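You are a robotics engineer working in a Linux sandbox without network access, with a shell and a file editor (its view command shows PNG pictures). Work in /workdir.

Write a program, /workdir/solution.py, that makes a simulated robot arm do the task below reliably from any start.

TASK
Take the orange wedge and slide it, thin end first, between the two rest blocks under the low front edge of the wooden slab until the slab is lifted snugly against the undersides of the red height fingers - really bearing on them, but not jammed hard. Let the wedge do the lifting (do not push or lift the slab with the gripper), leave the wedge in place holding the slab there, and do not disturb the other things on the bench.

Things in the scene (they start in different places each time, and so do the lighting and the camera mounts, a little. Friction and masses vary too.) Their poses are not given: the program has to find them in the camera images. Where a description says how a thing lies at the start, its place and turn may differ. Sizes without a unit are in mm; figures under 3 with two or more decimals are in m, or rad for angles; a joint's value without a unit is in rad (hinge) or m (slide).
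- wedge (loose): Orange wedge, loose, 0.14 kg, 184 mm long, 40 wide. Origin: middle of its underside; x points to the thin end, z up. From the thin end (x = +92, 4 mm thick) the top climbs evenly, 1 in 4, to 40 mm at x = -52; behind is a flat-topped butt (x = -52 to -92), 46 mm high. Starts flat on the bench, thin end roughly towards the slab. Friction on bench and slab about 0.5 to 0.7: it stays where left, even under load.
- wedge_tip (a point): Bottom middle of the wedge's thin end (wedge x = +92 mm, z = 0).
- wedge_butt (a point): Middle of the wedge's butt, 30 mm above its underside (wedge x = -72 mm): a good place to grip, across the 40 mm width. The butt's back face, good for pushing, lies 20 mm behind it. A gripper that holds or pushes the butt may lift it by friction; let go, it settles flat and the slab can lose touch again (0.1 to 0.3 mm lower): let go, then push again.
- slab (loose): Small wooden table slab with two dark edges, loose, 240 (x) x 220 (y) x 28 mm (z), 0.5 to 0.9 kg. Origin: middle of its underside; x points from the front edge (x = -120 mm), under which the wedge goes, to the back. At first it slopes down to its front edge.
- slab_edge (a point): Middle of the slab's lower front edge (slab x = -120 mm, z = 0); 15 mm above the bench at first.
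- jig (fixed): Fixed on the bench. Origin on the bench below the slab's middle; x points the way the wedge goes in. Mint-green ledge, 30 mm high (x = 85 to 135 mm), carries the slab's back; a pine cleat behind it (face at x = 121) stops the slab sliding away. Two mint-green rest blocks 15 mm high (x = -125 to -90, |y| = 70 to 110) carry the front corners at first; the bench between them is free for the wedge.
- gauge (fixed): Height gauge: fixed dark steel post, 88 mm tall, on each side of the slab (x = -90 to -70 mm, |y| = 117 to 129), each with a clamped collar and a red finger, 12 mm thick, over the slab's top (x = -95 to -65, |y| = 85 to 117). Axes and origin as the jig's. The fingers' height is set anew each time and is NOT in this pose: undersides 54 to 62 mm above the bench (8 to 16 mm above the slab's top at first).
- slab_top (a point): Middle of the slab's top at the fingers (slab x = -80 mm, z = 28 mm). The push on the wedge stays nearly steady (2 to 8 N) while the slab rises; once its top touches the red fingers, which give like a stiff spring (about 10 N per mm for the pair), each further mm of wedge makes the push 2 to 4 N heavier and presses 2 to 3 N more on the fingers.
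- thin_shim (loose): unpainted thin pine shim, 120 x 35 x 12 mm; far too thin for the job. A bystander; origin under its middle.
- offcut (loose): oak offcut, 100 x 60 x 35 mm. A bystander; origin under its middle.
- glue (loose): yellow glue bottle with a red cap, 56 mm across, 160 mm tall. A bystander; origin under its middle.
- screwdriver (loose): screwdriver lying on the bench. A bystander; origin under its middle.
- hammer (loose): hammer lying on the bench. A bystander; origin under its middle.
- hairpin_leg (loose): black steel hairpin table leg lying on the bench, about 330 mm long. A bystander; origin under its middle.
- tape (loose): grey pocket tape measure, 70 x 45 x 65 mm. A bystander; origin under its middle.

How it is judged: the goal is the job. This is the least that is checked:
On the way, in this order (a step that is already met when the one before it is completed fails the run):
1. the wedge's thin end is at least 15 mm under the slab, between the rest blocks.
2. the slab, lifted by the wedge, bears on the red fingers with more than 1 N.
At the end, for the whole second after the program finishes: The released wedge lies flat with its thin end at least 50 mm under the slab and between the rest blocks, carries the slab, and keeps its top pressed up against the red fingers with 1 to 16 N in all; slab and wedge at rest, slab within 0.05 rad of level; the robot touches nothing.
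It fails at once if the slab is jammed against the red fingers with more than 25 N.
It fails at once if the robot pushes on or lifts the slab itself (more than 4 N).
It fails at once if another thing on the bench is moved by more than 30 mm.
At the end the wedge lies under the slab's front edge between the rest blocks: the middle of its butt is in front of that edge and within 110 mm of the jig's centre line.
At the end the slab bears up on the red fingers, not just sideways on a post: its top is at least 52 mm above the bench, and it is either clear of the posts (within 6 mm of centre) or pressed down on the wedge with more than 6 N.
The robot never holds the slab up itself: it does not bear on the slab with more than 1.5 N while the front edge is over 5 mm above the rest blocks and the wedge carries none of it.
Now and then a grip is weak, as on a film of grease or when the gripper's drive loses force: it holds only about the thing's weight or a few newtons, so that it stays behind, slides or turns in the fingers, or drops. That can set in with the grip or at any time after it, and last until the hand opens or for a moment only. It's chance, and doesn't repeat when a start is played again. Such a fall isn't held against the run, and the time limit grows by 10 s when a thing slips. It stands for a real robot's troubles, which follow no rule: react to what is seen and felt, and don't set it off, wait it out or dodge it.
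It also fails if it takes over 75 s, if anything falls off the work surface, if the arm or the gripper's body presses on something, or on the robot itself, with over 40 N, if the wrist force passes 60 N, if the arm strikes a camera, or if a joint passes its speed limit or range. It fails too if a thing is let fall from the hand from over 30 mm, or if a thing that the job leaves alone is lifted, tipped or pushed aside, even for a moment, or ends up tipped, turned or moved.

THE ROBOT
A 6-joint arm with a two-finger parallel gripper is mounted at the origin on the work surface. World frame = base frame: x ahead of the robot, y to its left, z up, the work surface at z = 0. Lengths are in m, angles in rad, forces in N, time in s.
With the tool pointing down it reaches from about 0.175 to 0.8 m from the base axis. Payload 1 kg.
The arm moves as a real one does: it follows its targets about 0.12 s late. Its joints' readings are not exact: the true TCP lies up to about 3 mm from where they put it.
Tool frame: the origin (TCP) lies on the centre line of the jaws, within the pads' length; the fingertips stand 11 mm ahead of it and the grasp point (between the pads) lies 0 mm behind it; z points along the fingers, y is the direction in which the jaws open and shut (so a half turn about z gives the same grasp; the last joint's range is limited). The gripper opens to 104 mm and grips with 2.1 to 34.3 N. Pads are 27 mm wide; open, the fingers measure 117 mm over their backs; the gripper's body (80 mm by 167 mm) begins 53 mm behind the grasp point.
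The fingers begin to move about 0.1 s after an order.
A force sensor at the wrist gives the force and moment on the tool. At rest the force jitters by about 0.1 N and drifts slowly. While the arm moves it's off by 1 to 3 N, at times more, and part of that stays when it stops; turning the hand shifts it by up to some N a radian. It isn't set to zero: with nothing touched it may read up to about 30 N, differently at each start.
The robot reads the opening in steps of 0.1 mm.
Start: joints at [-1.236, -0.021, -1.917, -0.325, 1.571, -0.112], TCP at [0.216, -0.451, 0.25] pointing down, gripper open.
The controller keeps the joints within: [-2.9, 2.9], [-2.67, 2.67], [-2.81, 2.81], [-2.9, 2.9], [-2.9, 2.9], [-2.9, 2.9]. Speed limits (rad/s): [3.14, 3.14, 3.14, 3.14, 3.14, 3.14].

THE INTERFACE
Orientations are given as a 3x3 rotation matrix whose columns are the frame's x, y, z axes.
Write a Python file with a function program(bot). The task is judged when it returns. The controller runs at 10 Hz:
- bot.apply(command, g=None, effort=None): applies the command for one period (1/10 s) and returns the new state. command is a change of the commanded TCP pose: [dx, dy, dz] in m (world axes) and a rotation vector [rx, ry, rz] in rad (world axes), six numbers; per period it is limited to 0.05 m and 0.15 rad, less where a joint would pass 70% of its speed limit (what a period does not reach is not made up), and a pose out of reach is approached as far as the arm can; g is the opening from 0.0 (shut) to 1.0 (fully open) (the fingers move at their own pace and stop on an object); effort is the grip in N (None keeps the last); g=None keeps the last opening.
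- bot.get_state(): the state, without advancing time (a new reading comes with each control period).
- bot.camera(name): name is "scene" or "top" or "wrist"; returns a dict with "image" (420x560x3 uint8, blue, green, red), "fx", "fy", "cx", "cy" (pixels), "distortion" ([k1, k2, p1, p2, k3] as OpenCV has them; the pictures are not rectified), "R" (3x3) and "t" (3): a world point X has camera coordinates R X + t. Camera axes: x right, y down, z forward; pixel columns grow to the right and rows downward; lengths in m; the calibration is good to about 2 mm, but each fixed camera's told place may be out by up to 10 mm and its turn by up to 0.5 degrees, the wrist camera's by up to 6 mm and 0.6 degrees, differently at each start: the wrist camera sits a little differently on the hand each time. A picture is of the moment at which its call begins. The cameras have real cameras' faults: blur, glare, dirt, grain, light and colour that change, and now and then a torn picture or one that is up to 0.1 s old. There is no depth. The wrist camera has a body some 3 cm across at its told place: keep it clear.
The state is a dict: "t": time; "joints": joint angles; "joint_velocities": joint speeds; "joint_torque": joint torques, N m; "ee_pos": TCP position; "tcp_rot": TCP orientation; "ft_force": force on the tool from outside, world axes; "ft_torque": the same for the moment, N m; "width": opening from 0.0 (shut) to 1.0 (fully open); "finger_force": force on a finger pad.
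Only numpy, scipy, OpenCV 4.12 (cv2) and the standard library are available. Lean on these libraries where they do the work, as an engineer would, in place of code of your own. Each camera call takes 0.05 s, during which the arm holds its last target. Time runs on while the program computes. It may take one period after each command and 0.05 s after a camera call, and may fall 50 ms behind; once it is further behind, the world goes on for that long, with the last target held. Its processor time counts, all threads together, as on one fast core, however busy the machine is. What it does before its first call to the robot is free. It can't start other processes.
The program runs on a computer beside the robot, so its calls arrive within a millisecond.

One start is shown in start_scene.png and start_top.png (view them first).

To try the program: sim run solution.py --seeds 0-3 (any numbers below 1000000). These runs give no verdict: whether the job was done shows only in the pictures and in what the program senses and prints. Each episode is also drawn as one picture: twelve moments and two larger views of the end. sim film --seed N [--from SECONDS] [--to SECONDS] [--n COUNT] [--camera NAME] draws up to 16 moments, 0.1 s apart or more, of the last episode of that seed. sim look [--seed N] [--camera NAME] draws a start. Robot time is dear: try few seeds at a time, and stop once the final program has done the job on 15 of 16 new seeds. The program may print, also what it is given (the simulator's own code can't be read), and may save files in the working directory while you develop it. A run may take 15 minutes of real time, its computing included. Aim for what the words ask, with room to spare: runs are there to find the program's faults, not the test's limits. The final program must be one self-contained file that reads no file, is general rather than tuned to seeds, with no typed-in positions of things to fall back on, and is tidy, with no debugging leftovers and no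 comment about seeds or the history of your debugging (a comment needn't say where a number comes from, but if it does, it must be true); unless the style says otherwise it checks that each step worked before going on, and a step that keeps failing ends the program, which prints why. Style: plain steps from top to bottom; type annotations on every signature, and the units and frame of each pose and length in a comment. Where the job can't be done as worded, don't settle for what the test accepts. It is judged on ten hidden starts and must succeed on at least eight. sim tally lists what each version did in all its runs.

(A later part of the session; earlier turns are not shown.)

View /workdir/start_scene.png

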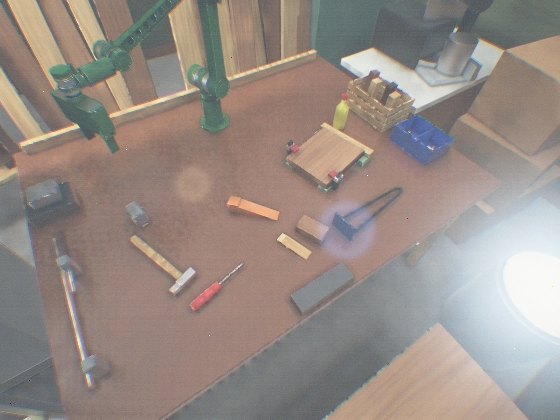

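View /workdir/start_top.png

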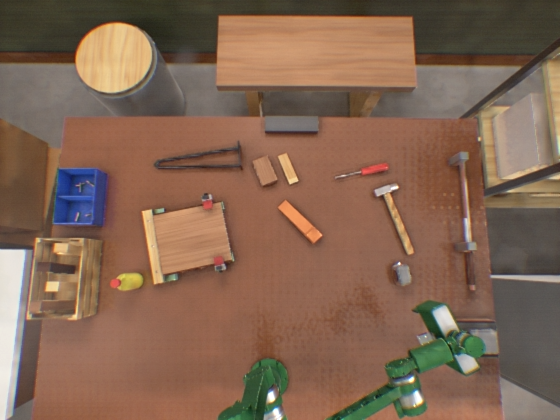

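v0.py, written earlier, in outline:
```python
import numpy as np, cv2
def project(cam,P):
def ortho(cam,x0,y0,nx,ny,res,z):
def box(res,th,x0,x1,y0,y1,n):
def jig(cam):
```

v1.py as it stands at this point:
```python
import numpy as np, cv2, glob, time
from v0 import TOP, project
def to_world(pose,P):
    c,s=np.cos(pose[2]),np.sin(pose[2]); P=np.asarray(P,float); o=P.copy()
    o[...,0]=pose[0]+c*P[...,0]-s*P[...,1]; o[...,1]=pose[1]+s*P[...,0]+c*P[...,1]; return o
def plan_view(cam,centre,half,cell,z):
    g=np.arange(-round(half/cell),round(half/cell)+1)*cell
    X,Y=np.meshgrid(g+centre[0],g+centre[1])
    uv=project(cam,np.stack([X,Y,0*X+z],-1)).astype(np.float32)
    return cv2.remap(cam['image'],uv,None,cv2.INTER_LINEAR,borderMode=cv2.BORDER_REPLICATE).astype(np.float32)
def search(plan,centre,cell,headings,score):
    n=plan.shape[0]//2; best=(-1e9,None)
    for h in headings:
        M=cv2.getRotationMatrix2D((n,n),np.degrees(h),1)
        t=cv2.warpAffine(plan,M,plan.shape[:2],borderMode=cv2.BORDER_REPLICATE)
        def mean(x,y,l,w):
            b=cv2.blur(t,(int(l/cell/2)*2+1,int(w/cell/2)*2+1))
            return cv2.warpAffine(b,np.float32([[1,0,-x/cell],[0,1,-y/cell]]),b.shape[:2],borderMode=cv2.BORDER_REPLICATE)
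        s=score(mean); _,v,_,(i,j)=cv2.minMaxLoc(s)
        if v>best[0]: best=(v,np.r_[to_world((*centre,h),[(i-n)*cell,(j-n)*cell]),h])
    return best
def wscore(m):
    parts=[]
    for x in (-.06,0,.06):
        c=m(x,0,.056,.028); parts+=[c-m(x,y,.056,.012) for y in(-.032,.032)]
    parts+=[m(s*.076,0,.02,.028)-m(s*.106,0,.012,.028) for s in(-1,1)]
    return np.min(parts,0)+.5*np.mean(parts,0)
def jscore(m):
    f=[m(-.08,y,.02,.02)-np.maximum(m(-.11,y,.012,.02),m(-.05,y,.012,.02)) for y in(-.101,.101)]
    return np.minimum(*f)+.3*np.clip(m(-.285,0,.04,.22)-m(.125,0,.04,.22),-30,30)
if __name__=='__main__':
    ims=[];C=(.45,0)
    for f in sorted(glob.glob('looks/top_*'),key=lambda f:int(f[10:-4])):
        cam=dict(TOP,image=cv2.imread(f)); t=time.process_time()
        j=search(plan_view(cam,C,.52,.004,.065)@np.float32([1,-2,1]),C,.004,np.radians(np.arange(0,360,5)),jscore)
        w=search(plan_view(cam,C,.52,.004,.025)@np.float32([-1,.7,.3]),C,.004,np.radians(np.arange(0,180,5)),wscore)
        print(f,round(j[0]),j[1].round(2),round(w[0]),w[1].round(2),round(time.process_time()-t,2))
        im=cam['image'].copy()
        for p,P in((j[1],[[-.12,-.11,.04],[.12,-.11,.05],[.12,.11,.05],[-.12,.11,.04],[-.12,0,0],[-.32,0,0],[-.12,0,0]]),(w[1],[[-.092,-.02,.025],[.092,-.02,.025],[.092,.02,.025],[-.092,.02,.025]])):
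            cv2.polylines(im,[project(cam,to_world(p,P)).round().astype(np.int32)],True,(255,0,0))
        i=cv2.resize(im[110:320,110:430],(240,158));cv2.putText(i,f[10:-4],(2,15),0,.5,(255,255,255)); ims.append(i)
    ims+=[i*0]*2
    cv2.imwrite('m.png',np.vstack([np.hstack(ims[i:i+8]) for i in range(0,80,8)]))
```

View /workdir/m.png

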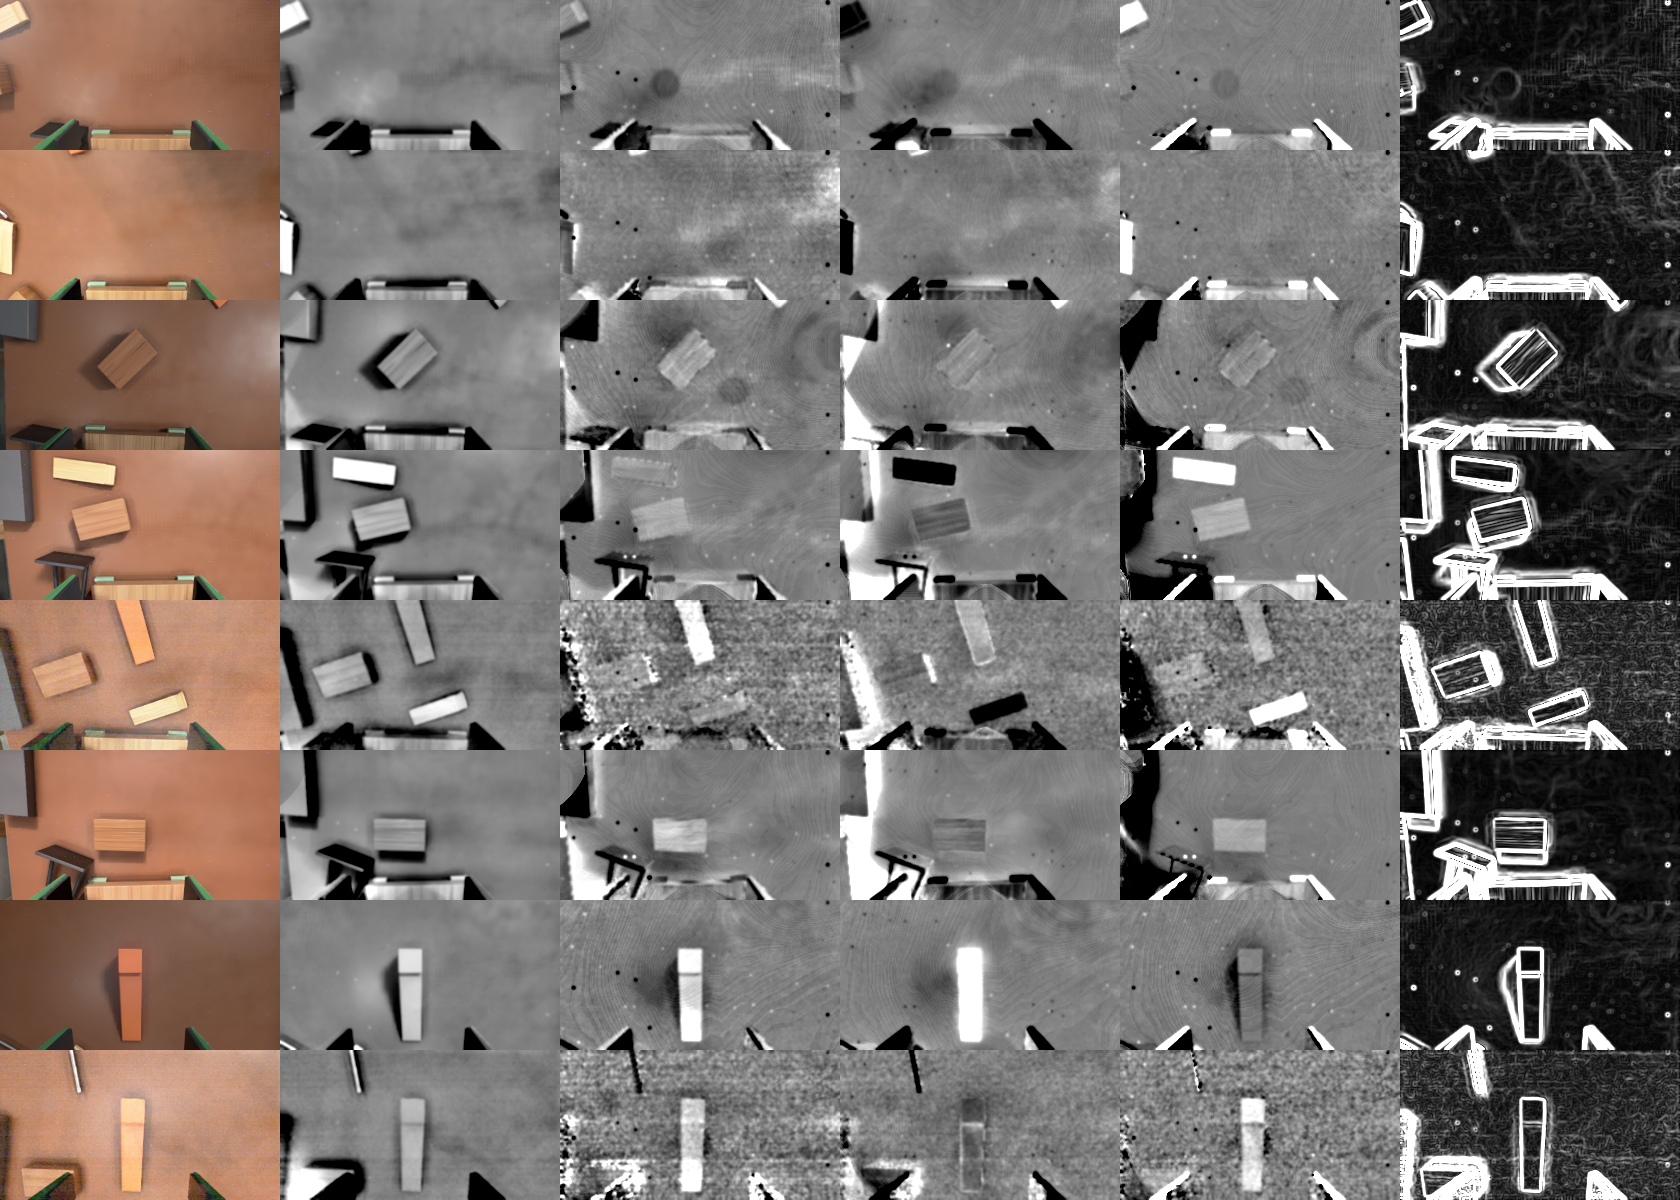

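```bash
cd /workdir; cat > solution.py <<'E'
"""Slide the orange wedge under the slab until the slab bears on the red fingers.

Lengths are in m, angles in rad, forces in N. A "pose" is (x, y, heading) of a thing on
the bench, in the world frame unless a comment says otherwise. The hand always points
down; its "heading" is that of the wedge it works on, with the wrist camera behind.
"""
from typing import Any, Callable

import cv2
import numpy as np
from scipy.optimize import minimize
from scipy.spatial.transform import Rotation

Array = np.ndarray
Picture = dict[str, Any]                                # as bot.camera() returns it
BoxMean = Callable[[float, float, float, float], Array]  # (x, y, length, width) -> map

# The wedge; m, wedge frame.
TIP_X, BACK_X, HALF_WIDTH = 0.092, -0.092, 0.020
WEDGE_CORNERS = np.array([[x, y, z] for y in (-HALF_WIDTH, HALF_WIDTH) for x, z in (
    (TIP_X, 0.0), (TIP_X, 0.004), (-0.052, 0.046), (BACK_X, 0.046), (BACK_X, 0.0))])
GRIP_X = -0.062

# The jig; m, jig frame.
EDGE_X = -0.120                                         # the slab's front edge
RED_X, RED_Y, RED_Z = -0.080, 0.101, 0.070              # middle of a red finger's top
REST_Y = 0.070                                          # inner faces of the rest blocks

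# The hand; m.
PERIOD = 0.1                                            # s
FULL_OPENING, GRIP_OPENING, RELEASE_OPENING, PUSH_OPENING = 0.104, 0.066, 0.052, 0.022
PAD_HALF_WIDTH = 0.0135
CAMERA_BEHIND = 0.068                                   # wrist camera behind the TCP
GRIP_FORCE = 25.0                                       # N
WORK_Z, CLEAR_Z, CARRY_Z, LOOK_Z = 0.028, 0.075, 0.076, 0.210   # TCP above the bench

# The push. A "depth" is how far the wedge's tip is past the slab's edge, m along the lane.
START_DEPTH = -0.012
SLOW_DEPTH = 0.066          # the slab reaches the lowest red fingers at a depth of 0.084 ...
MAX_DEPTH = 0.140           # ... and the highest at 0.123; the ramp ends at 0.144
STANDOFF = 0.012            # m, from the fingers to the butt before the push
SNUG_RISE = 10.0            # N more push than for lifting: 7 to 10 N on the red fingers

# Colour weights (blue, green, red) under which a thing stands out from the bench.
REDNESS = np.float32([1.0, -2.0, 1.0])
ORANGENESS = np.float32([-1.0, 0.5, 0.5])


class StepFailed(Exception):
    """A step did not work; the message says why."""


# ---------------------------------------------------------------- geometry

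def to_world(pose: Array, points: Any) -> Array:
    """Points (..., 2 or 3; m) in the frame of `pose` -> the frame `pose` is given in."""
    points = np.array(points, float)
    c, s = np.cos(pose[2]), np.sin(pose[2])
    points[..., :2] = points[..., :2] @ np.array([[c, s], [-s, c]]) + pose[:2]
    return points


def to_local(pose: Array, points: Any) -> Array:
    """The inverse of to_world."""
    points = np.array(points, float)
    c, s = np.cos(pose[2]), np.sin(pose[2])
    points[..., :2] = (points[..., :2] - pose[:2]) @ np.array([[c, -s], [s, c]])
    return points


def shifted(pose: Array, x: float, y: float = 0.0, turn: float = 0.0) -> Array:
    """The pose at (x, y) m and `turn` rad in the frame of `pose`."""
    return np.append(to_world(pose, [x, y]), pose[2] + turn)


def wrapped(angle: float) -> float:
    """The same angle within +-pi rad."""
    return (angle + np.pi) % (2 * np.pi) - np.pi


def box_distance(points: Array, x0: float, x1: float, half_width: float) -> Array:
    """Distance (m; negative inside) of points from the box x0..x1, |y| < half_width."""
    dx = np.maximum(x0 - points[..., 0], points[..., 0] - x1)
    dy = np.abs(points[..., 1]) - half_width
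    return np.hypot(np.maximum(dx, 0), np.maximum(dy, 0)) + np.minimum(np.maximum(dx, dy), 0)


# ---------------------------------------------------------------- the arm

class Arm:
    """Moves the downward-pointing hand and keeps track of its commanded pose."""

    def __init__(self, bot: Any) -> None:
        self.bot = bot
        self.settle()

    def step(self, shift: Any = (0, 0, 0), turn: Any = (0, 0, 0)) -> None:
        """One control period; shift (m) and turn (rotation vector, rad) in world axes."""
        self.state = self.bot.apply(np.concatenate([shift, turn]).astype(float))
        self.position = self.position + shift           # commanded TCP; m, world
        self.rotation = Rotation.from_rotvec(turn) * self.rotation

    def wait(self, periods: int) -> Array:
        """Hold still; returns the wrist force (N, world axes) over the later half."""
        forces = []
        for _ in range(periods):
            self.state = self.bot.apply(np.zeros(6))
            forces.append(self.state["ft_force"])
        return np.mean(forces[periods // 2:], axis=0)

    def settle(self) -> None:
        """Come to rest in free space, where the measured pose is the commanded one."""
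        self.wait(4)
        self.position = np.array(self.state["ee_pos"])
        self.rotation = Rotation.from_matrix(self.state["tcp_rot"])

    def set_jaws(self, opening: float, periods: int = 0) -> None:
        """Order an opening (m) and wait so many periods for it."""
        self.state = self.bot.apply(np.zeros(6), g=opening / FULL_OPENING, effort=GRIP_FORCE)
        if periods:
            self.wait(periods)

    def opening(self) -> float:
        """The measured opening, m."""
        return self.state["width"] * FULL_OPENING

    def holds_wedge(self) -> bool:
        """Whether the jaws stand at the wedge's width."""
        return abs(self.opening() - 2 * HALF_WIDTH) < 0.004

    def move(self, pose: Array, z: float, speed: float = 0.28,
             stop: Callable[[], bool] = lambda: False) -> bool:
        """Take the TCP straight to `pose` at height z (m) at a mean speed (m/s).

        Returns False if `stop` ended the move early."""
        c, s = np.cos(pose[2]), np.sin(pose[2])
        goal = Rotation.from_matrix([[-c, -s, 0], [-s, c, 0], [0, 0, -1]])
        turn = (goal * self.rotation.inv()).as_rotvec()
        shift = np.append(pose[:2], z) - self.position
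        length = np.linalg.norm(shift)
        seconds = max(length / speed, np.linalg.norm(turn) / 0.9, 2.0 * np.sqrt(length), PERIOD)
        phase = np.linspace(0, 1, int(np.ceil(seconds / PERIOD)) + 1)
        for share in np.diff(phase ** 2 * (3 - 2 * phase)):
            self.step(shift * share, turn * share)
            if stop():
                return False
        return True

    def pose(self) -> Array:
        """The hand's commanded pose."""
        x_axis = self.rotation.as_matrix()[:, 0]
        return np.append(self.position[:2], np.arctan2(-x_axis[1], -x_axis[0]))

    def lower(self, z: float, speed: float, limit: float = 6.0) -> bool:
        """Go straight down to z (m); returns False if `limit` N from below stopped it."""
        free = self.wait(2)[2]
        return self.move(self.pose(), z, speed, lambda: self.state["ft_force"][2] - free > limit)


# ---------------------------------------------------------------- pictures

def take_picture(bot: Any, camera: str, frames: int = 5) -> Picture:
    """The median of several frames, which takes out grain and torn or stale ones."""
    shots = [bot.camera(camera) for _ in range(frames)]
    image = np.sort([shot["image"] for shot in shots], axis=0, kind="stable")[frames // 2]
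    return {**shots[-1], "image": image}


def look_down(arm: Arm, pose: Array) -> Picture:
    """A wrist picture taken from straight above `pose`."""
    if arm.position[2] < CLEAR_Z - 0.005:
        arm.move(arm.pose(), CLEAR_Z)
    arm.move(shifted(pose, CAMERA_BEHIND), LOOK_Z)
    arm.settle()
    return take_picture(arm.bot, "wrist")


def project(picture: Picture, points: Array) -> Array:
    """World points (..., 3; m) -> pixels (..., 2)."""
    seen = points @ np.transpose(picture["R"]) + picture["t"]
    x, y = np.moveaxis(np.clip(seen[..., :2] / seen[..., 2:], -1.1, 1.1), -1, 0)
    k1, k2, p1, p2, k3 = picture["distortion"]
    r2 = x * x + y * y
    gain = 1 + r2 * (k1 + r2 * (k2 + r2 * k3))
    u = x * gain + 2 * p1 * x * y + p2 * (r2 + 2 * x * x)
    v = y * gain + 2 * p2 * x * y + p1 * (r2 + 2 * y * y)
    return np.stack([picture["fx"] * u + picture["cx"], picture["fy"] * v + picture["cy"]], -1)


def sample(image: Array, pixels: Array) -> Array:
    """The image's values at pixels (rows, columns, 2)."""
    return cv2.remap(image, pixels.astype(np.float32), None, cv2.INTER_LINEAR,
                     borderMode=cv2.BORDER_REPLICATE)


def grid(xs: Array, ys: Array, z: float) -> Array:
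    """A level grid of points (len(ys), len(xs), 3), m."""
    x, y = np.meshgrid(xs, ys)
    return np.stack([x, y, np.full_like(x, z)], -1)


def search(picture: Picture, colour: Array, z: float, score: Callable[[BoxMean], Array],
           centre: Array, reach: float, turn: float) -> list[Array]:
    """The three best poses of a template, within `reach` m and `turn` rad of `centre`.

    `score` rates all places at once from mean colours in boxes of the thing's own frame,
    which lie at height z (m)."""
    cell = 0.004
    ticks = np.arange(-reach - 0.15, reach + 0.15, cell)
    points = grid(ticks, ticks, z)
    size = points.shape[:2]
    plan = sample(picture["image"].astype(np.float32) @ colour,
                  project(picture, to_world(centre, points)))
    inside = (np.hypot(points[..., 0], points[..., 1]) < reach).astype(np.uint8)
    found = []
    for angle in np.arange(-turn, turn + 1e-6, np.radians(5)):
        spin = cv2.getRotationMatrix2D((-ticks[0] / cell,) * 2, np.degrees(angle), 1)
        turned = cv2.warpAffine(plan, spin, size, borderMode=cv2.BORDER_REPLICATE)

        def mean(x: float, y: float, length: float, width: float) -> Array:
            box = cv2.blur(turned, (int(length / cell) | 1, int(width / cell) | 1))
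            return np.roll(box, (-round(y / cell), -round(x / cell)), (0, 1))

        scores = score(mean)
        for _ in range(3):
            _, best, _, (i, j) = cv2.minMaxLoc(scores, inside)
            found.append((best, shifted(shifted(centre, 0, 0, angle), ticks[i], ticks[j])))
            cv2.circle(scores, (i, j), 20, -1e3, -1)
    poses = []
    for _, pose in sorted(found, key=lambda item: -item[0]):
        if all(np.linalg.norm(pose[:2] - other[:2]) > 0.08 for other in poses):
            poses.append(pose)
    return poses[:3]


def jig_score(mean: BoxMean) -> Array:
    """Two red fingers, and the pale cleat behind the slab; in REDNESS."""
    fingers = [mean(RED_X, y, 0.02, 0.02)
               - np.maximum(mean(RED_X - 0.03, y, 0.012, 0.02), mean(RED_X + 0.03, y, 0.012, 0.02))
               for y in (-RED_Y, RED_Y)]
    cleat = [mean(0.185, y, 0.02, 0.07) - mean(0.130, y, 0.02, 0.07) for y in (-0.08, 0.0, 0.08)]
    return np.minimum(np.min(fingers, 0), 70) + np.clip(2 * np.min(cleat, 0), -40, 40)


def wedge_score(mean: BoxMean) -> Array:
    """A bar of the wedge's size that stands out on all sides; in ORANGENESS."""
    sides = [mean(x, 0, 0.056, 0.028) - mean(x, y, 0.056, 0.012)
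             for x in (-0.06, 0.0, 0.06) for y in (-0.032, 0.032)]
    ends = [mean(end * 0.076, 0, 0.02, 0.028) - mean(end * 0.104, 0, 0.012, 0.028) for end in (-1, 1)]
    return np.min(sides + ends, 0) + 0.5 * np.mean(sides + ends, 0)


def fit_outline(picture: Picture, colour: Array, outlines: Callable[[Array], list[Array]],
                guess: Array, last_row: float = np.inf) -> tuple[Array, float]:
    """Refine a pose so that its outlines (pixel polygons) enclose more of `colour`.

    Returns the pose and the share of the outline, down to `last_row`, that shows an edge."""
    channel = picture["image"].astype(np.float32) @ colour

    def contrast(image: Array, pose: Array, gap: float) -> tuple[Array, Array]:
        corners = outlines(pose)
        starts = np.concatenate(corners)
        sides = np.concatenate([np.roll(c, -1, 0) for c in corners]) - starts
        lengths = np.linalg.norm(sides, axis=1, keepdims=True) + 1e-9
        inward = (sides[:, ::-1] * (-1, 1) / lengths)[:, None] * gap
        on_edge = starts[:, None] + sides[:, None] * np.linspace(0.04, 0.96, 16)[:, None]
        weights = np.minimum(lengths, 80) * (on_edge[..., 1] < last_row)
        return sample(image, on_edge + inward) - sample(image, on_edge - inward), weights / weights.sum()

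    pose = guess
    for gap in (6.0, 2.0):                              # pixels, coarse then fine
        smooth = cv2.GaussianBlur(channel, (0, 0), gap / 2)

        def cost(trial: Array) -> float:
            steps, weights = contrast(smooth, trial, gap)
            return -np.sum(weights * np.arcsinh(steps / 15))

        simplex = pose + np.vstack([np.zeros(3), np.diag([0.0007, 0.0007, 0.006]) * gap])
        pose = minimize(cost, pose, method="Nelder-Mead", options={
            "initial_simplex": simplex, "xatol": 2e-4, "fatol": 1e-3, "maxfev": 120}).x
    steps, weights = contrast(smooth, pose, 3.0)
    return pose, float(np.sum(weights * (steps > 8)))


def hull(picture: Picture, points: Array) -> Array:
    """The outline, in pixels, of a convex thing with these corners (m, world)."""
    pixels = project(picture, points)
    return pixels[cv2.convexHull(pixels.astype(np.float32), returnPoints=False)[:, 0]]


def fit_wedge(picture: Picture, guess: Array, lift: float = 0.0,
              last_row: float = np.inf) -> tuple[Array, float]:
    """The pose of the wedge, `lift` m above the bench, and the fit's quality (0 to 1)."""
    corners = WEDGE_CORNERS + (0, 0, lift)
    return fit_outline(picture, ORANGENESS, lambda pose: [hull(picture, to_world(pose, corners))],
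                       guess, last_row)


def fit_jig(picture: Picture, guess: Array) -> tuple[Array, float]:
    """The jig's pose from its red fingers, and the fit's quality (0 to 1)."""
    block = np.array([[x, y, z] for x in (-0.015, 0.015) for y in (-0.016, 0.016) for z in (-0.012, 0)])
    fingers = [block + (0, y, RED_Z) for y in (-RED_Y, RED_Y)]
    middle, quality = fit_outline(
        picture, REDNESS, lambda pose: [hull(picture, to_world(pose, f)) for f in fingers],
        shifted(guess, RED_X))
    return shifted(middle, -RED_X), quality


def red_fingers_score(mean: BoxMean) -> Array:
    """The two red fingers alone, about their middle; in REDNESS."""
    return np.minimum(*[mean(0, y, 0.028, 0.028) - mean(0, y, 0.06, 0.06) for y in (-RED_Y, RED_Y)])


def find_bystanders(picture: Picture, jig: Array, wedge: Array) -> Array:
    """Points (n, 2; m, jig frame) on the outlines of things lying in front of the slab."""
    cell = 0.0015
    points = grid(np.arange(-0.375, EDGE_X - 0.016, cell), np.arange(-0.16, 0.16, cell), 0.0)
    world = to_world(jig, points)
    plan = sample(cv2.medianBlur(picture["image"], 5), project(picture, world))
    level = np.log(cv2.GaussianBlur(plan.astype(np.float32), (0, 0), 1.3) + 8)
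    dx, dy = (cv2.Sobel(level, cv2.CV_32F, *order, scale=1000 / 8) for order in ((1, 0), (0, 1)))
    strong = max(22.0, 6 * float(np.median(np.hypot(dx, dy))))
    edges = cv2.Canny(dx.astype(np.int16), dy.astype(np.int16), 0.65 * strong, strong, L2gradient=True) > 0

    # The wedge will be gone, and so will its shadow: edges near it with no bright side.
    outline = hull(picture, to_world(wedge, WEDGE_CORNERS))
    off_wedge = np.full(picture["image"].shape[:2], 255, np.uint8)
    cv2.fillConvexPoly(off_wedge, outline.round().astype(np.int32), 0)
    distance = sample(cv2.distanceTransform(off_wedge, cv2.DIST_L2, 3), project(picture, world))  # pixels
    bench = np.log(cv2.medianBlur(plan, 101).astype(np.float32) + 8)
    brighter = ((level - bench).mean(-1) > 0.08) & (distance > 7)
    bright_side = cv2.dilate(brighter.astype(np.uint8), np.ones((7, 7))) > 0
    edges &= (distance > 45) | bright_side & (distance > 7)

    # Specks on the lens and on the bench make only short edges.
    _, labels, stats, _ = cv2.connectedComponentsWithStats(edges.astype(np.uint8))
    extent = np.hypot(stats[:, cv2.CC_STAT_WIDTH], stats[:, cv2.CC_STAT_HEIGHT]) * cell
    return points[edges & (extent[labels] > 0.022)][:, :2]


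# ---------------------------------------------------------------- the steps

def locate_jig(arm: Arm, overviews: list[Picture]) -> Array:
    """Find the jig in the fixed cameras' pictures and measure it with the wrist camera."""
    workspace = np.array([0.45, 0.0, 0.0])              # middle of the arm's reach, world
    for overview in overviews:
        for rough in search(overview, REDNESS, 0.065, jig_score, workspace, 0.48, np.pi)[:2]:
            viewpoint = shifted(rough, RED_X - 0.05)
            if not reachable(viewpoint):
                continue
            picture = look_down(arm, viewpoint)
            middle = search(picture, REDNESS, RED_Z, red_fingers_score, shifted(rough, RED_X), 0.05, 0.17)[0]
            jig, quality = fit_jig(picture, shifted(middle, -RED_X))
            print(f"jig at {jig.round(3)}, fit {quality:.2f}")
            if quality > 0.7:
                return jig
    raise StepFailed("the jig was not found")


def reachable(pose: Array) -> bool:
    """Whether the hand can look down on `pose` with its last joint in range."""
    x, y, heading = shifted(pose, CAMERA_BEHIND)
    return 0.2 < np.hypot(x, y) < 0.78 and abs(wrapped(np.arctan2(y, x) - heading + np.pi)) < 2.85


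def measure_wedge(arm: Arm, rough: Array) -> Array | None:
    """The wedge's pose by the wrist camera, if it lies near `rough` and points that way."""
    for _ in range(2):
        viewpoint = shifted(rough, -0.04)
        if not reachable(viewpoint):
            return None
        picture = look_down(arm, viewpoint)
        guess = search(picture, ORANGENESS, 0.025, wedge_score, rough, 0.15, np.radians(85))[0]
        wedge, quality = fit_wedge(picture, guess)
        print(f"wedge at {wedge.round(3)}, fit {quality:.2f}")
        if np.linalg.norm(wedge[:2] - rough[:2]) < 0.03 and abs(wrapped(wedge[2] - rough[2])) < 0.2:
            return wedge if quality > 0.8 else None
        rough = wedge
    return None


def locate_wedge(arm: Arm, overviews: list[Picture], jig: Array) -> Array:
    """Find the wedge in front of the jig, thin end towards it, and measure it."""
    for overview in overviews:
        for rough in search(overview, ORANGENESS, 0.025, wedge_score, shifted(jig, -0.50), 0.38,
                            np.radians(85)):
            wedge = measure_wedge(arm, rough)
            if wedge is not None:
                return wedge
    raise StepFailed("the wedge was not found lying flat in front of the slab")


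def choose_lane(jig: Array, bystanders: Array) -> Array:
    """The straightest, most central line for the wedge that keeps clear of other things.

    Returns the pose where that line crosses the slab's edge."""
    rest_blocks = [[x, y] for x in (-0.125, -0.090) for y in (-REST_Y, REST_Y)]
    obstacles = np.vstack([bystanders[::2], rest_blocks])
    back = START_DEPTH - TIP_X + BACK_X                 # lane frame, as are the boxes below
    grip = START_DEPTH - TIP_X + GRIP_X
    options = []
    for offset in np.linspace(-0.045, 0.045, 19):
        for turn in np.radians(np.arange(-24, 25, 3)):
            if abs(offset + MAX_DEPTH * np.sin(turn)) > 0.045:
                continue
            points = to_local(np.array([EDGE_X, offset, turn]), obstacles)
            clearance = min(
                box_distance(points, back - STANDOFF - 2 * PAD_HALF_WIDTH, MAX_DEPTH, HALF_WIDTH).min(),
                box_distance(points, grip - PAD_HALF_WIDTH, grip + PAD_HALF_WIDTH,
                             RELEASE_OPENING / 2 + 0.0065).min())
            merit = min(clearance, 0.022) - 0.08 * abs(offset) - 0.015 * abs(turn)
            options.append((merit, clearance, offset, turn))
    _, clearance, offset, turn = max(options)
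    print(f"lane {offset * 1000:.0f} mm off centre, turned {turn:.2f} rad, {clearance * 1000:.0f} mm clear")
    if clearance < 0.002:
        raise StepFailed("other things block every way in between the rest blocks")
    return shifted(jig, EDGE_X, offset, turn)


def see_held_wedge(arm: Arm, lift: float) -> tuple[Array, float]:
    """Where the camera sees the gripped butt (x, y; m, hand frame), and the fit's quality."""
    picture = take_picture(arm.bot, "wrist", 3)
    hand = arm.pose()
    wedge, quality = fit_wedge(picture, shifted(hand, -GRIP_X), lift, last_row=315)
    return to_local(hand, to_world(wedge, [GRIP_X, 0])), quality


def carry_to_lane(arm: Arm, wedge: Array, lane: Array) -> Array | None:
    """Grip the wedge and set it down at the mouth of the lane.

    Returns the wedge's pose as the hand left it, or None if it did not get there."""
    grip = shifted(wedge, GRIP_X)
    arm.set_jaws(GRIP_OPENING)
    arm.move(grip, CLEAR_Z)
    if not arm.lower(WORK_Z, 0.06):
        print("the fingers met something on the way down")
        return None
    arm.set_jaws(0.0, 6)
    if not arm.holds_wedge():
        print(f"the jaws closed to {arm.opening() * 1000:.0f} mm, not on the wedge")
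        return None

    # The jaws have centred the wedge, so any offset seen now is the camera's own.
    held, quality = see_held_wedge(arm, 0.0)
    print("held", held, quality)
    mouth = shifted(lane, START_DEPTH - TIP_X + GRIP_X, -np.clip(held[1], -0.008, 0.008))

    def lost() -> bool:
        return not arm.holds_wedge()

    if not (arm.move(grip, CARRY_Z, 0.08, lost) and arm.move(mouth, CARRY_Z, 0.16, lost)):
        print("the wedge slipped out of the jaws")
        return None
    arm.wait(2)
    print("held", *see_held_wedge(arm, CARRY_Z - WORK_Z))
    if arm.lower(WORK_Z + 0.008, 0.05):
        arm.lower(WORK_Z - 0.003, 0.012, 3.0)
    print("set down", arm.position, arm.state["ee_pos"])
    placed = arm.holds_wedge()
    arm.set_jaws(RELEASE_OPENING, 4)
    return shifted(mouth, -GRIP_X) if placed else None


def push_home(arm: Arm, wedge: Array, depth: float) -> None:
    """Push the wedge, whose tip is at `depth` (m), until the slab is snug."""
    ahead = np.array([np.cos(wedge[2]), np.sin(wedge[2]), 0.0])
    start = shifted(wedge, BACK_X - PAD_HALF_WIDTH - STANDOFF)
    arm.set_jaws(PUSH_OPENING)
    arm.move(start, CLEAR_Z)
    if not arm.lower(WORK_Z, 0.06):
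        raise StepFailed("the fingers met something behind the wedge")
    zero = arm.wait(4)
    origin = arm.position @ ahead + STANDOFF - depth

    def felt() -> tuple[float, float]:
        return arm.state["ee_pos"] @ ahead - origin, (zero - arm.state["ft_force"]) @ ahead

    log = []
    while True:
        d, f = felt()
        log.append((d, f))
        L = np.array(log)
        earlier = L[(L[:, 0] > d - 0.020) & (L[:, 0] < d - 0.008), 1]
        base = np.median(earlier) if d > SLOW_DEPTH else f
        if f - base > SNUG_RISE or d > MAX_DEPTH or f > 22:
            break
        speed = 0.03 if d < SLOW_DEPTH - 0.015 else 0.006 if f - base < 3 else 0.002
        arm.step(ahead * speed * PERIOD)
    print("stop", d, f, base, (zero - arm.wait(4)))
    for _ in range(2):
        for _ in range(6):
            arm.step(-ahead * 0.001)
        zero = arm.wait(5)
        for _ in range(50):
            d, f = felt()
            if f > base + SNUG_RISE:
                break
            arm.step(ahead * (0.0004 if f < 4 else 0.0002))
        print("again", d, f, (zero - arm.wait(3)))
    arm.move(shifted(arm.pose(), -0.012), WORK_Z, 0.03)


def program(bot: Any) -> None:
    """Do the job, or print why it could not be done."""
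    try:
        overviews = [take_picture(bot, camera, 3) for camera in ("top", "scene")]
        arm = Arm(bot)
        jig = locate_jig(arm, overviews)
        lane_picture = look_down(arm, shifted(jig, -0.26))
        wedge = locate_wedge(arm, overviews, jig)
        lane = choose_lane(jig, find_bystanders(lane_picture, jig, wedge))
        placed = carry_to_lane(arm, wedge, lane)
        arm.move(arm.pose(), CLEAR_Z)
        arm.set_jaws(FULL_OPENING)
        wedge = measure_wedge(arm, placed)
        print("lane", to_local(lane, to_world(wedge, [TIP_X, 0])), wedge[2] - lane[2], to_local(placed, wedge[:2]))
        push_home(arm, placed, to_local(lane, to_world(wedge, [TIP_X, 0]))[0])
        arm.move(arm.pose(), CLEAR_Z)
        arm.set_jaws(FULL_OPENING)
        look_down(arm, shifted(lane, -0.07))
    except StepFailed as failure:
        print(f"Stopped: {failure}.")
E
cat > wrap.txt <<'E'

_program=program
def program(bot):
    import pickle,time
    class B:
        def __init__(s): s.log=[]
        def apply(s,c,**k):
            st=bot.apply(c,**k); s.log.append((np.array(c),k,st)); return st
        def get_state(s): return bot.get_state()
        def camera(s,n): return bot.camera(n)
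    global take_picture
    tp=take_picture; pics=[]
    def take_picture(b,n,*a):
        p=tp(b,n,*a); pics.append((n,bot.get_state()['t'],p)); return p
    b=B()
    try: _program(b)
    finally:
        name='data/r_%d.pkl'%(abs(b.log[0][2]['ft_force'][0])*1e6); print(name)
        pickle.dump((b.log,pics),open(name,'wb'))
E
cat > t_top.py <<'E'
import solution as S,glob,cv2,numpy as np,time
from v0 import TOP
ims=[]
for f in sorted(glob.glob('looks/top_*'),key=lambda f:int(f[10:-4])):
    cam=dict(TOP,image=cv2.imread(f)); t=time.process_time()
    J=S.search(cam,S.REDNESS,.065,S.jig_score,np.array([.45,0,0]),.48,np.pi); t1=time.process_time()
    W=S.search(cam,S.ORANGENESS,.025,S.wedge_score,S.shifted(J[0],-.5),.38,np.radians(85)); t2=time.process_time()
    im=cam['image'].copy()
    for p,P,c in[(J[0],[[-.12,-.11,.04],[.12,-.11,.05],[.12,.11,.05],[-.12,.11,.04],[-.12,0,0],[-.32,0,0],[-.12,0,0]],(255,0,0))]+[(w,[[-.092,-.02,.025],[.092,-.02,.025],[.092,.02,.025],[-.092,.02,.025]],c) for w,c in zip(W,[(255,0,0),(0,255,0)])]:
        cv2.polylines(im,[S.project(cam,S.to_world(p,P)).round().astype(np.int32)],True,c)
    i=cv2.resize(im[110:320,110:430],(240,158));cv2.putText(i,f[10:-4],(2,15),0,.5,(255,255,255)); ims.append(i)
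    if not S.reachable(S.shifted(W[0],-.04)) or not S.reachable(S.shifted(J[0],-.13)): print('unreach',f)
print(t1-t,t2-t1)
ims+=[i*0]*2
cv2.imwrite('m.png',np.vstack([np.hstack(ims[i:i+8]) for i in range(0,80,8)]))
E
python3 t_top.py
cat > t_w.py <<'E'
import solution as S,glob,cv2,numpy as np,time,pickle
ims=[]
for f in sorted(glob.glob('data/p_*')):
    d=pickle.load(open(f,'rb')); j,w=d['rough']; t=time.process_time()
    g=S.search(d['w'],S.ORANGENESS,.025,S.wedge_score,w,.15,np.radians(85))[0]; t1=time.process_time()
    w,q=S.fit_wedge(d['w'],g); t2=time.process_time()
    a=d['w']['image'].copy(); cv2.polylines(a,[S.hull(d['w'],S.to_world(w,S.WEDGE_CORNERS)).round().astype(np.int32)],True,(255,0,0))
    m=S.search(d['j'],S.REDNESS,.07,S.red_fingers_score,S.shifted(j,-.08),.05,.17)[0]
    j,qj=S.fit_jig(d['j'],S.shifted(m,.08));t3=time.process_time()
    P=S.find_bystanders(d['j'],j,w); t4=time.process_time()
    b=d['j']['image'].copy()
    for u in S.project(d['j'],S.to_world(j,np.c_[P,0*P[:,0]])).round().astype(int): cv2.circle(b,tuple(u),0,(255,0,0))
    try:
        l=S.choose_lane(j,P); cv2.polylines(b,[S.project(d['j'],S.to_world(l,[[0,-.02,0],[-.235,-.02,0],[-.235,.02,0],[0,.02,0]])).round().astype(np.int32)],True,(0,255,0))
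    except S.StepFailed as e: print(e)
    print(g.round(3),w.round(3),q,qj,np.diff([t,t1,t2,t3,t4,time.process_time()]).round(2))
    ims.append(np.vstack([a[60:330],b[:350]]))
cv2.imwrite('m2.png',np.vstack([np.hstack(ims[:3]),np.hstack(ims[3:])]))
E
python3 t_w.py
```

View /workdir/m.png

View /workdir/m2.png

```text
unreach looks/top_50.png
unreach looks/top_56.png
0.24531939799999947 0.1104254719999993
lane 0 mm off centre, turned 0.00 rad, 27 mm clear
[ 0.618 -0.288  1.571] [ 0.617 -0.285  1.501] 0.9988307260270417 0.46923955841115267 [0.04 0.01 0.03 0.01 0.01]
lane 0 mm off centre, turned 0.00 rad, -19 mm clear
other things block every way in between the rest blocks
[ 0.463 -0.321  1.484] [ 0.464 -0.316  1.457] 0.9999999999999999 0.9499801148134123 [0.03 0.01 0.02 0.01 0.01]
lane 0 mm off centre, turned 0.00 rad, -19 mm clear
other things block every way in between the rest blocks
[ 0.505 -0.187  0.96 ] [ 0.505 -0.182  0.945] 1.0 0.7726225971265946 [0.03 0.02 0.02 0.01 0.01]
lane 5 mm off centre, turned -0.21 rad, 23 mm clear
[ 0.534 -0.251  0.873] [ 0.536 -0.246  0.87 ] 1.0 0.7328330952568267 [0.03 0.01 0.02 0.01 0.01]
lane -40 mm off centre, turned 0.05 rad, 8 mm clear
[ 0.637 -0.181  1.745] [ 0.634 -0.179  1.786] 0.9999999999999999 0.9617243122867964 [0.03 0.01 0.02 0.01 0.01]
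lane 0 mm off centre, turned 0.00 rad, -19 mm clear
other things block every way in between the rest blocks
[ 0.387 -0.335  1.745] [ 0.384 -0.332  1.716] 1.0000000000000002 0.7513802756787779 [0.03 0.01 0.02 0.01 0.01]
```

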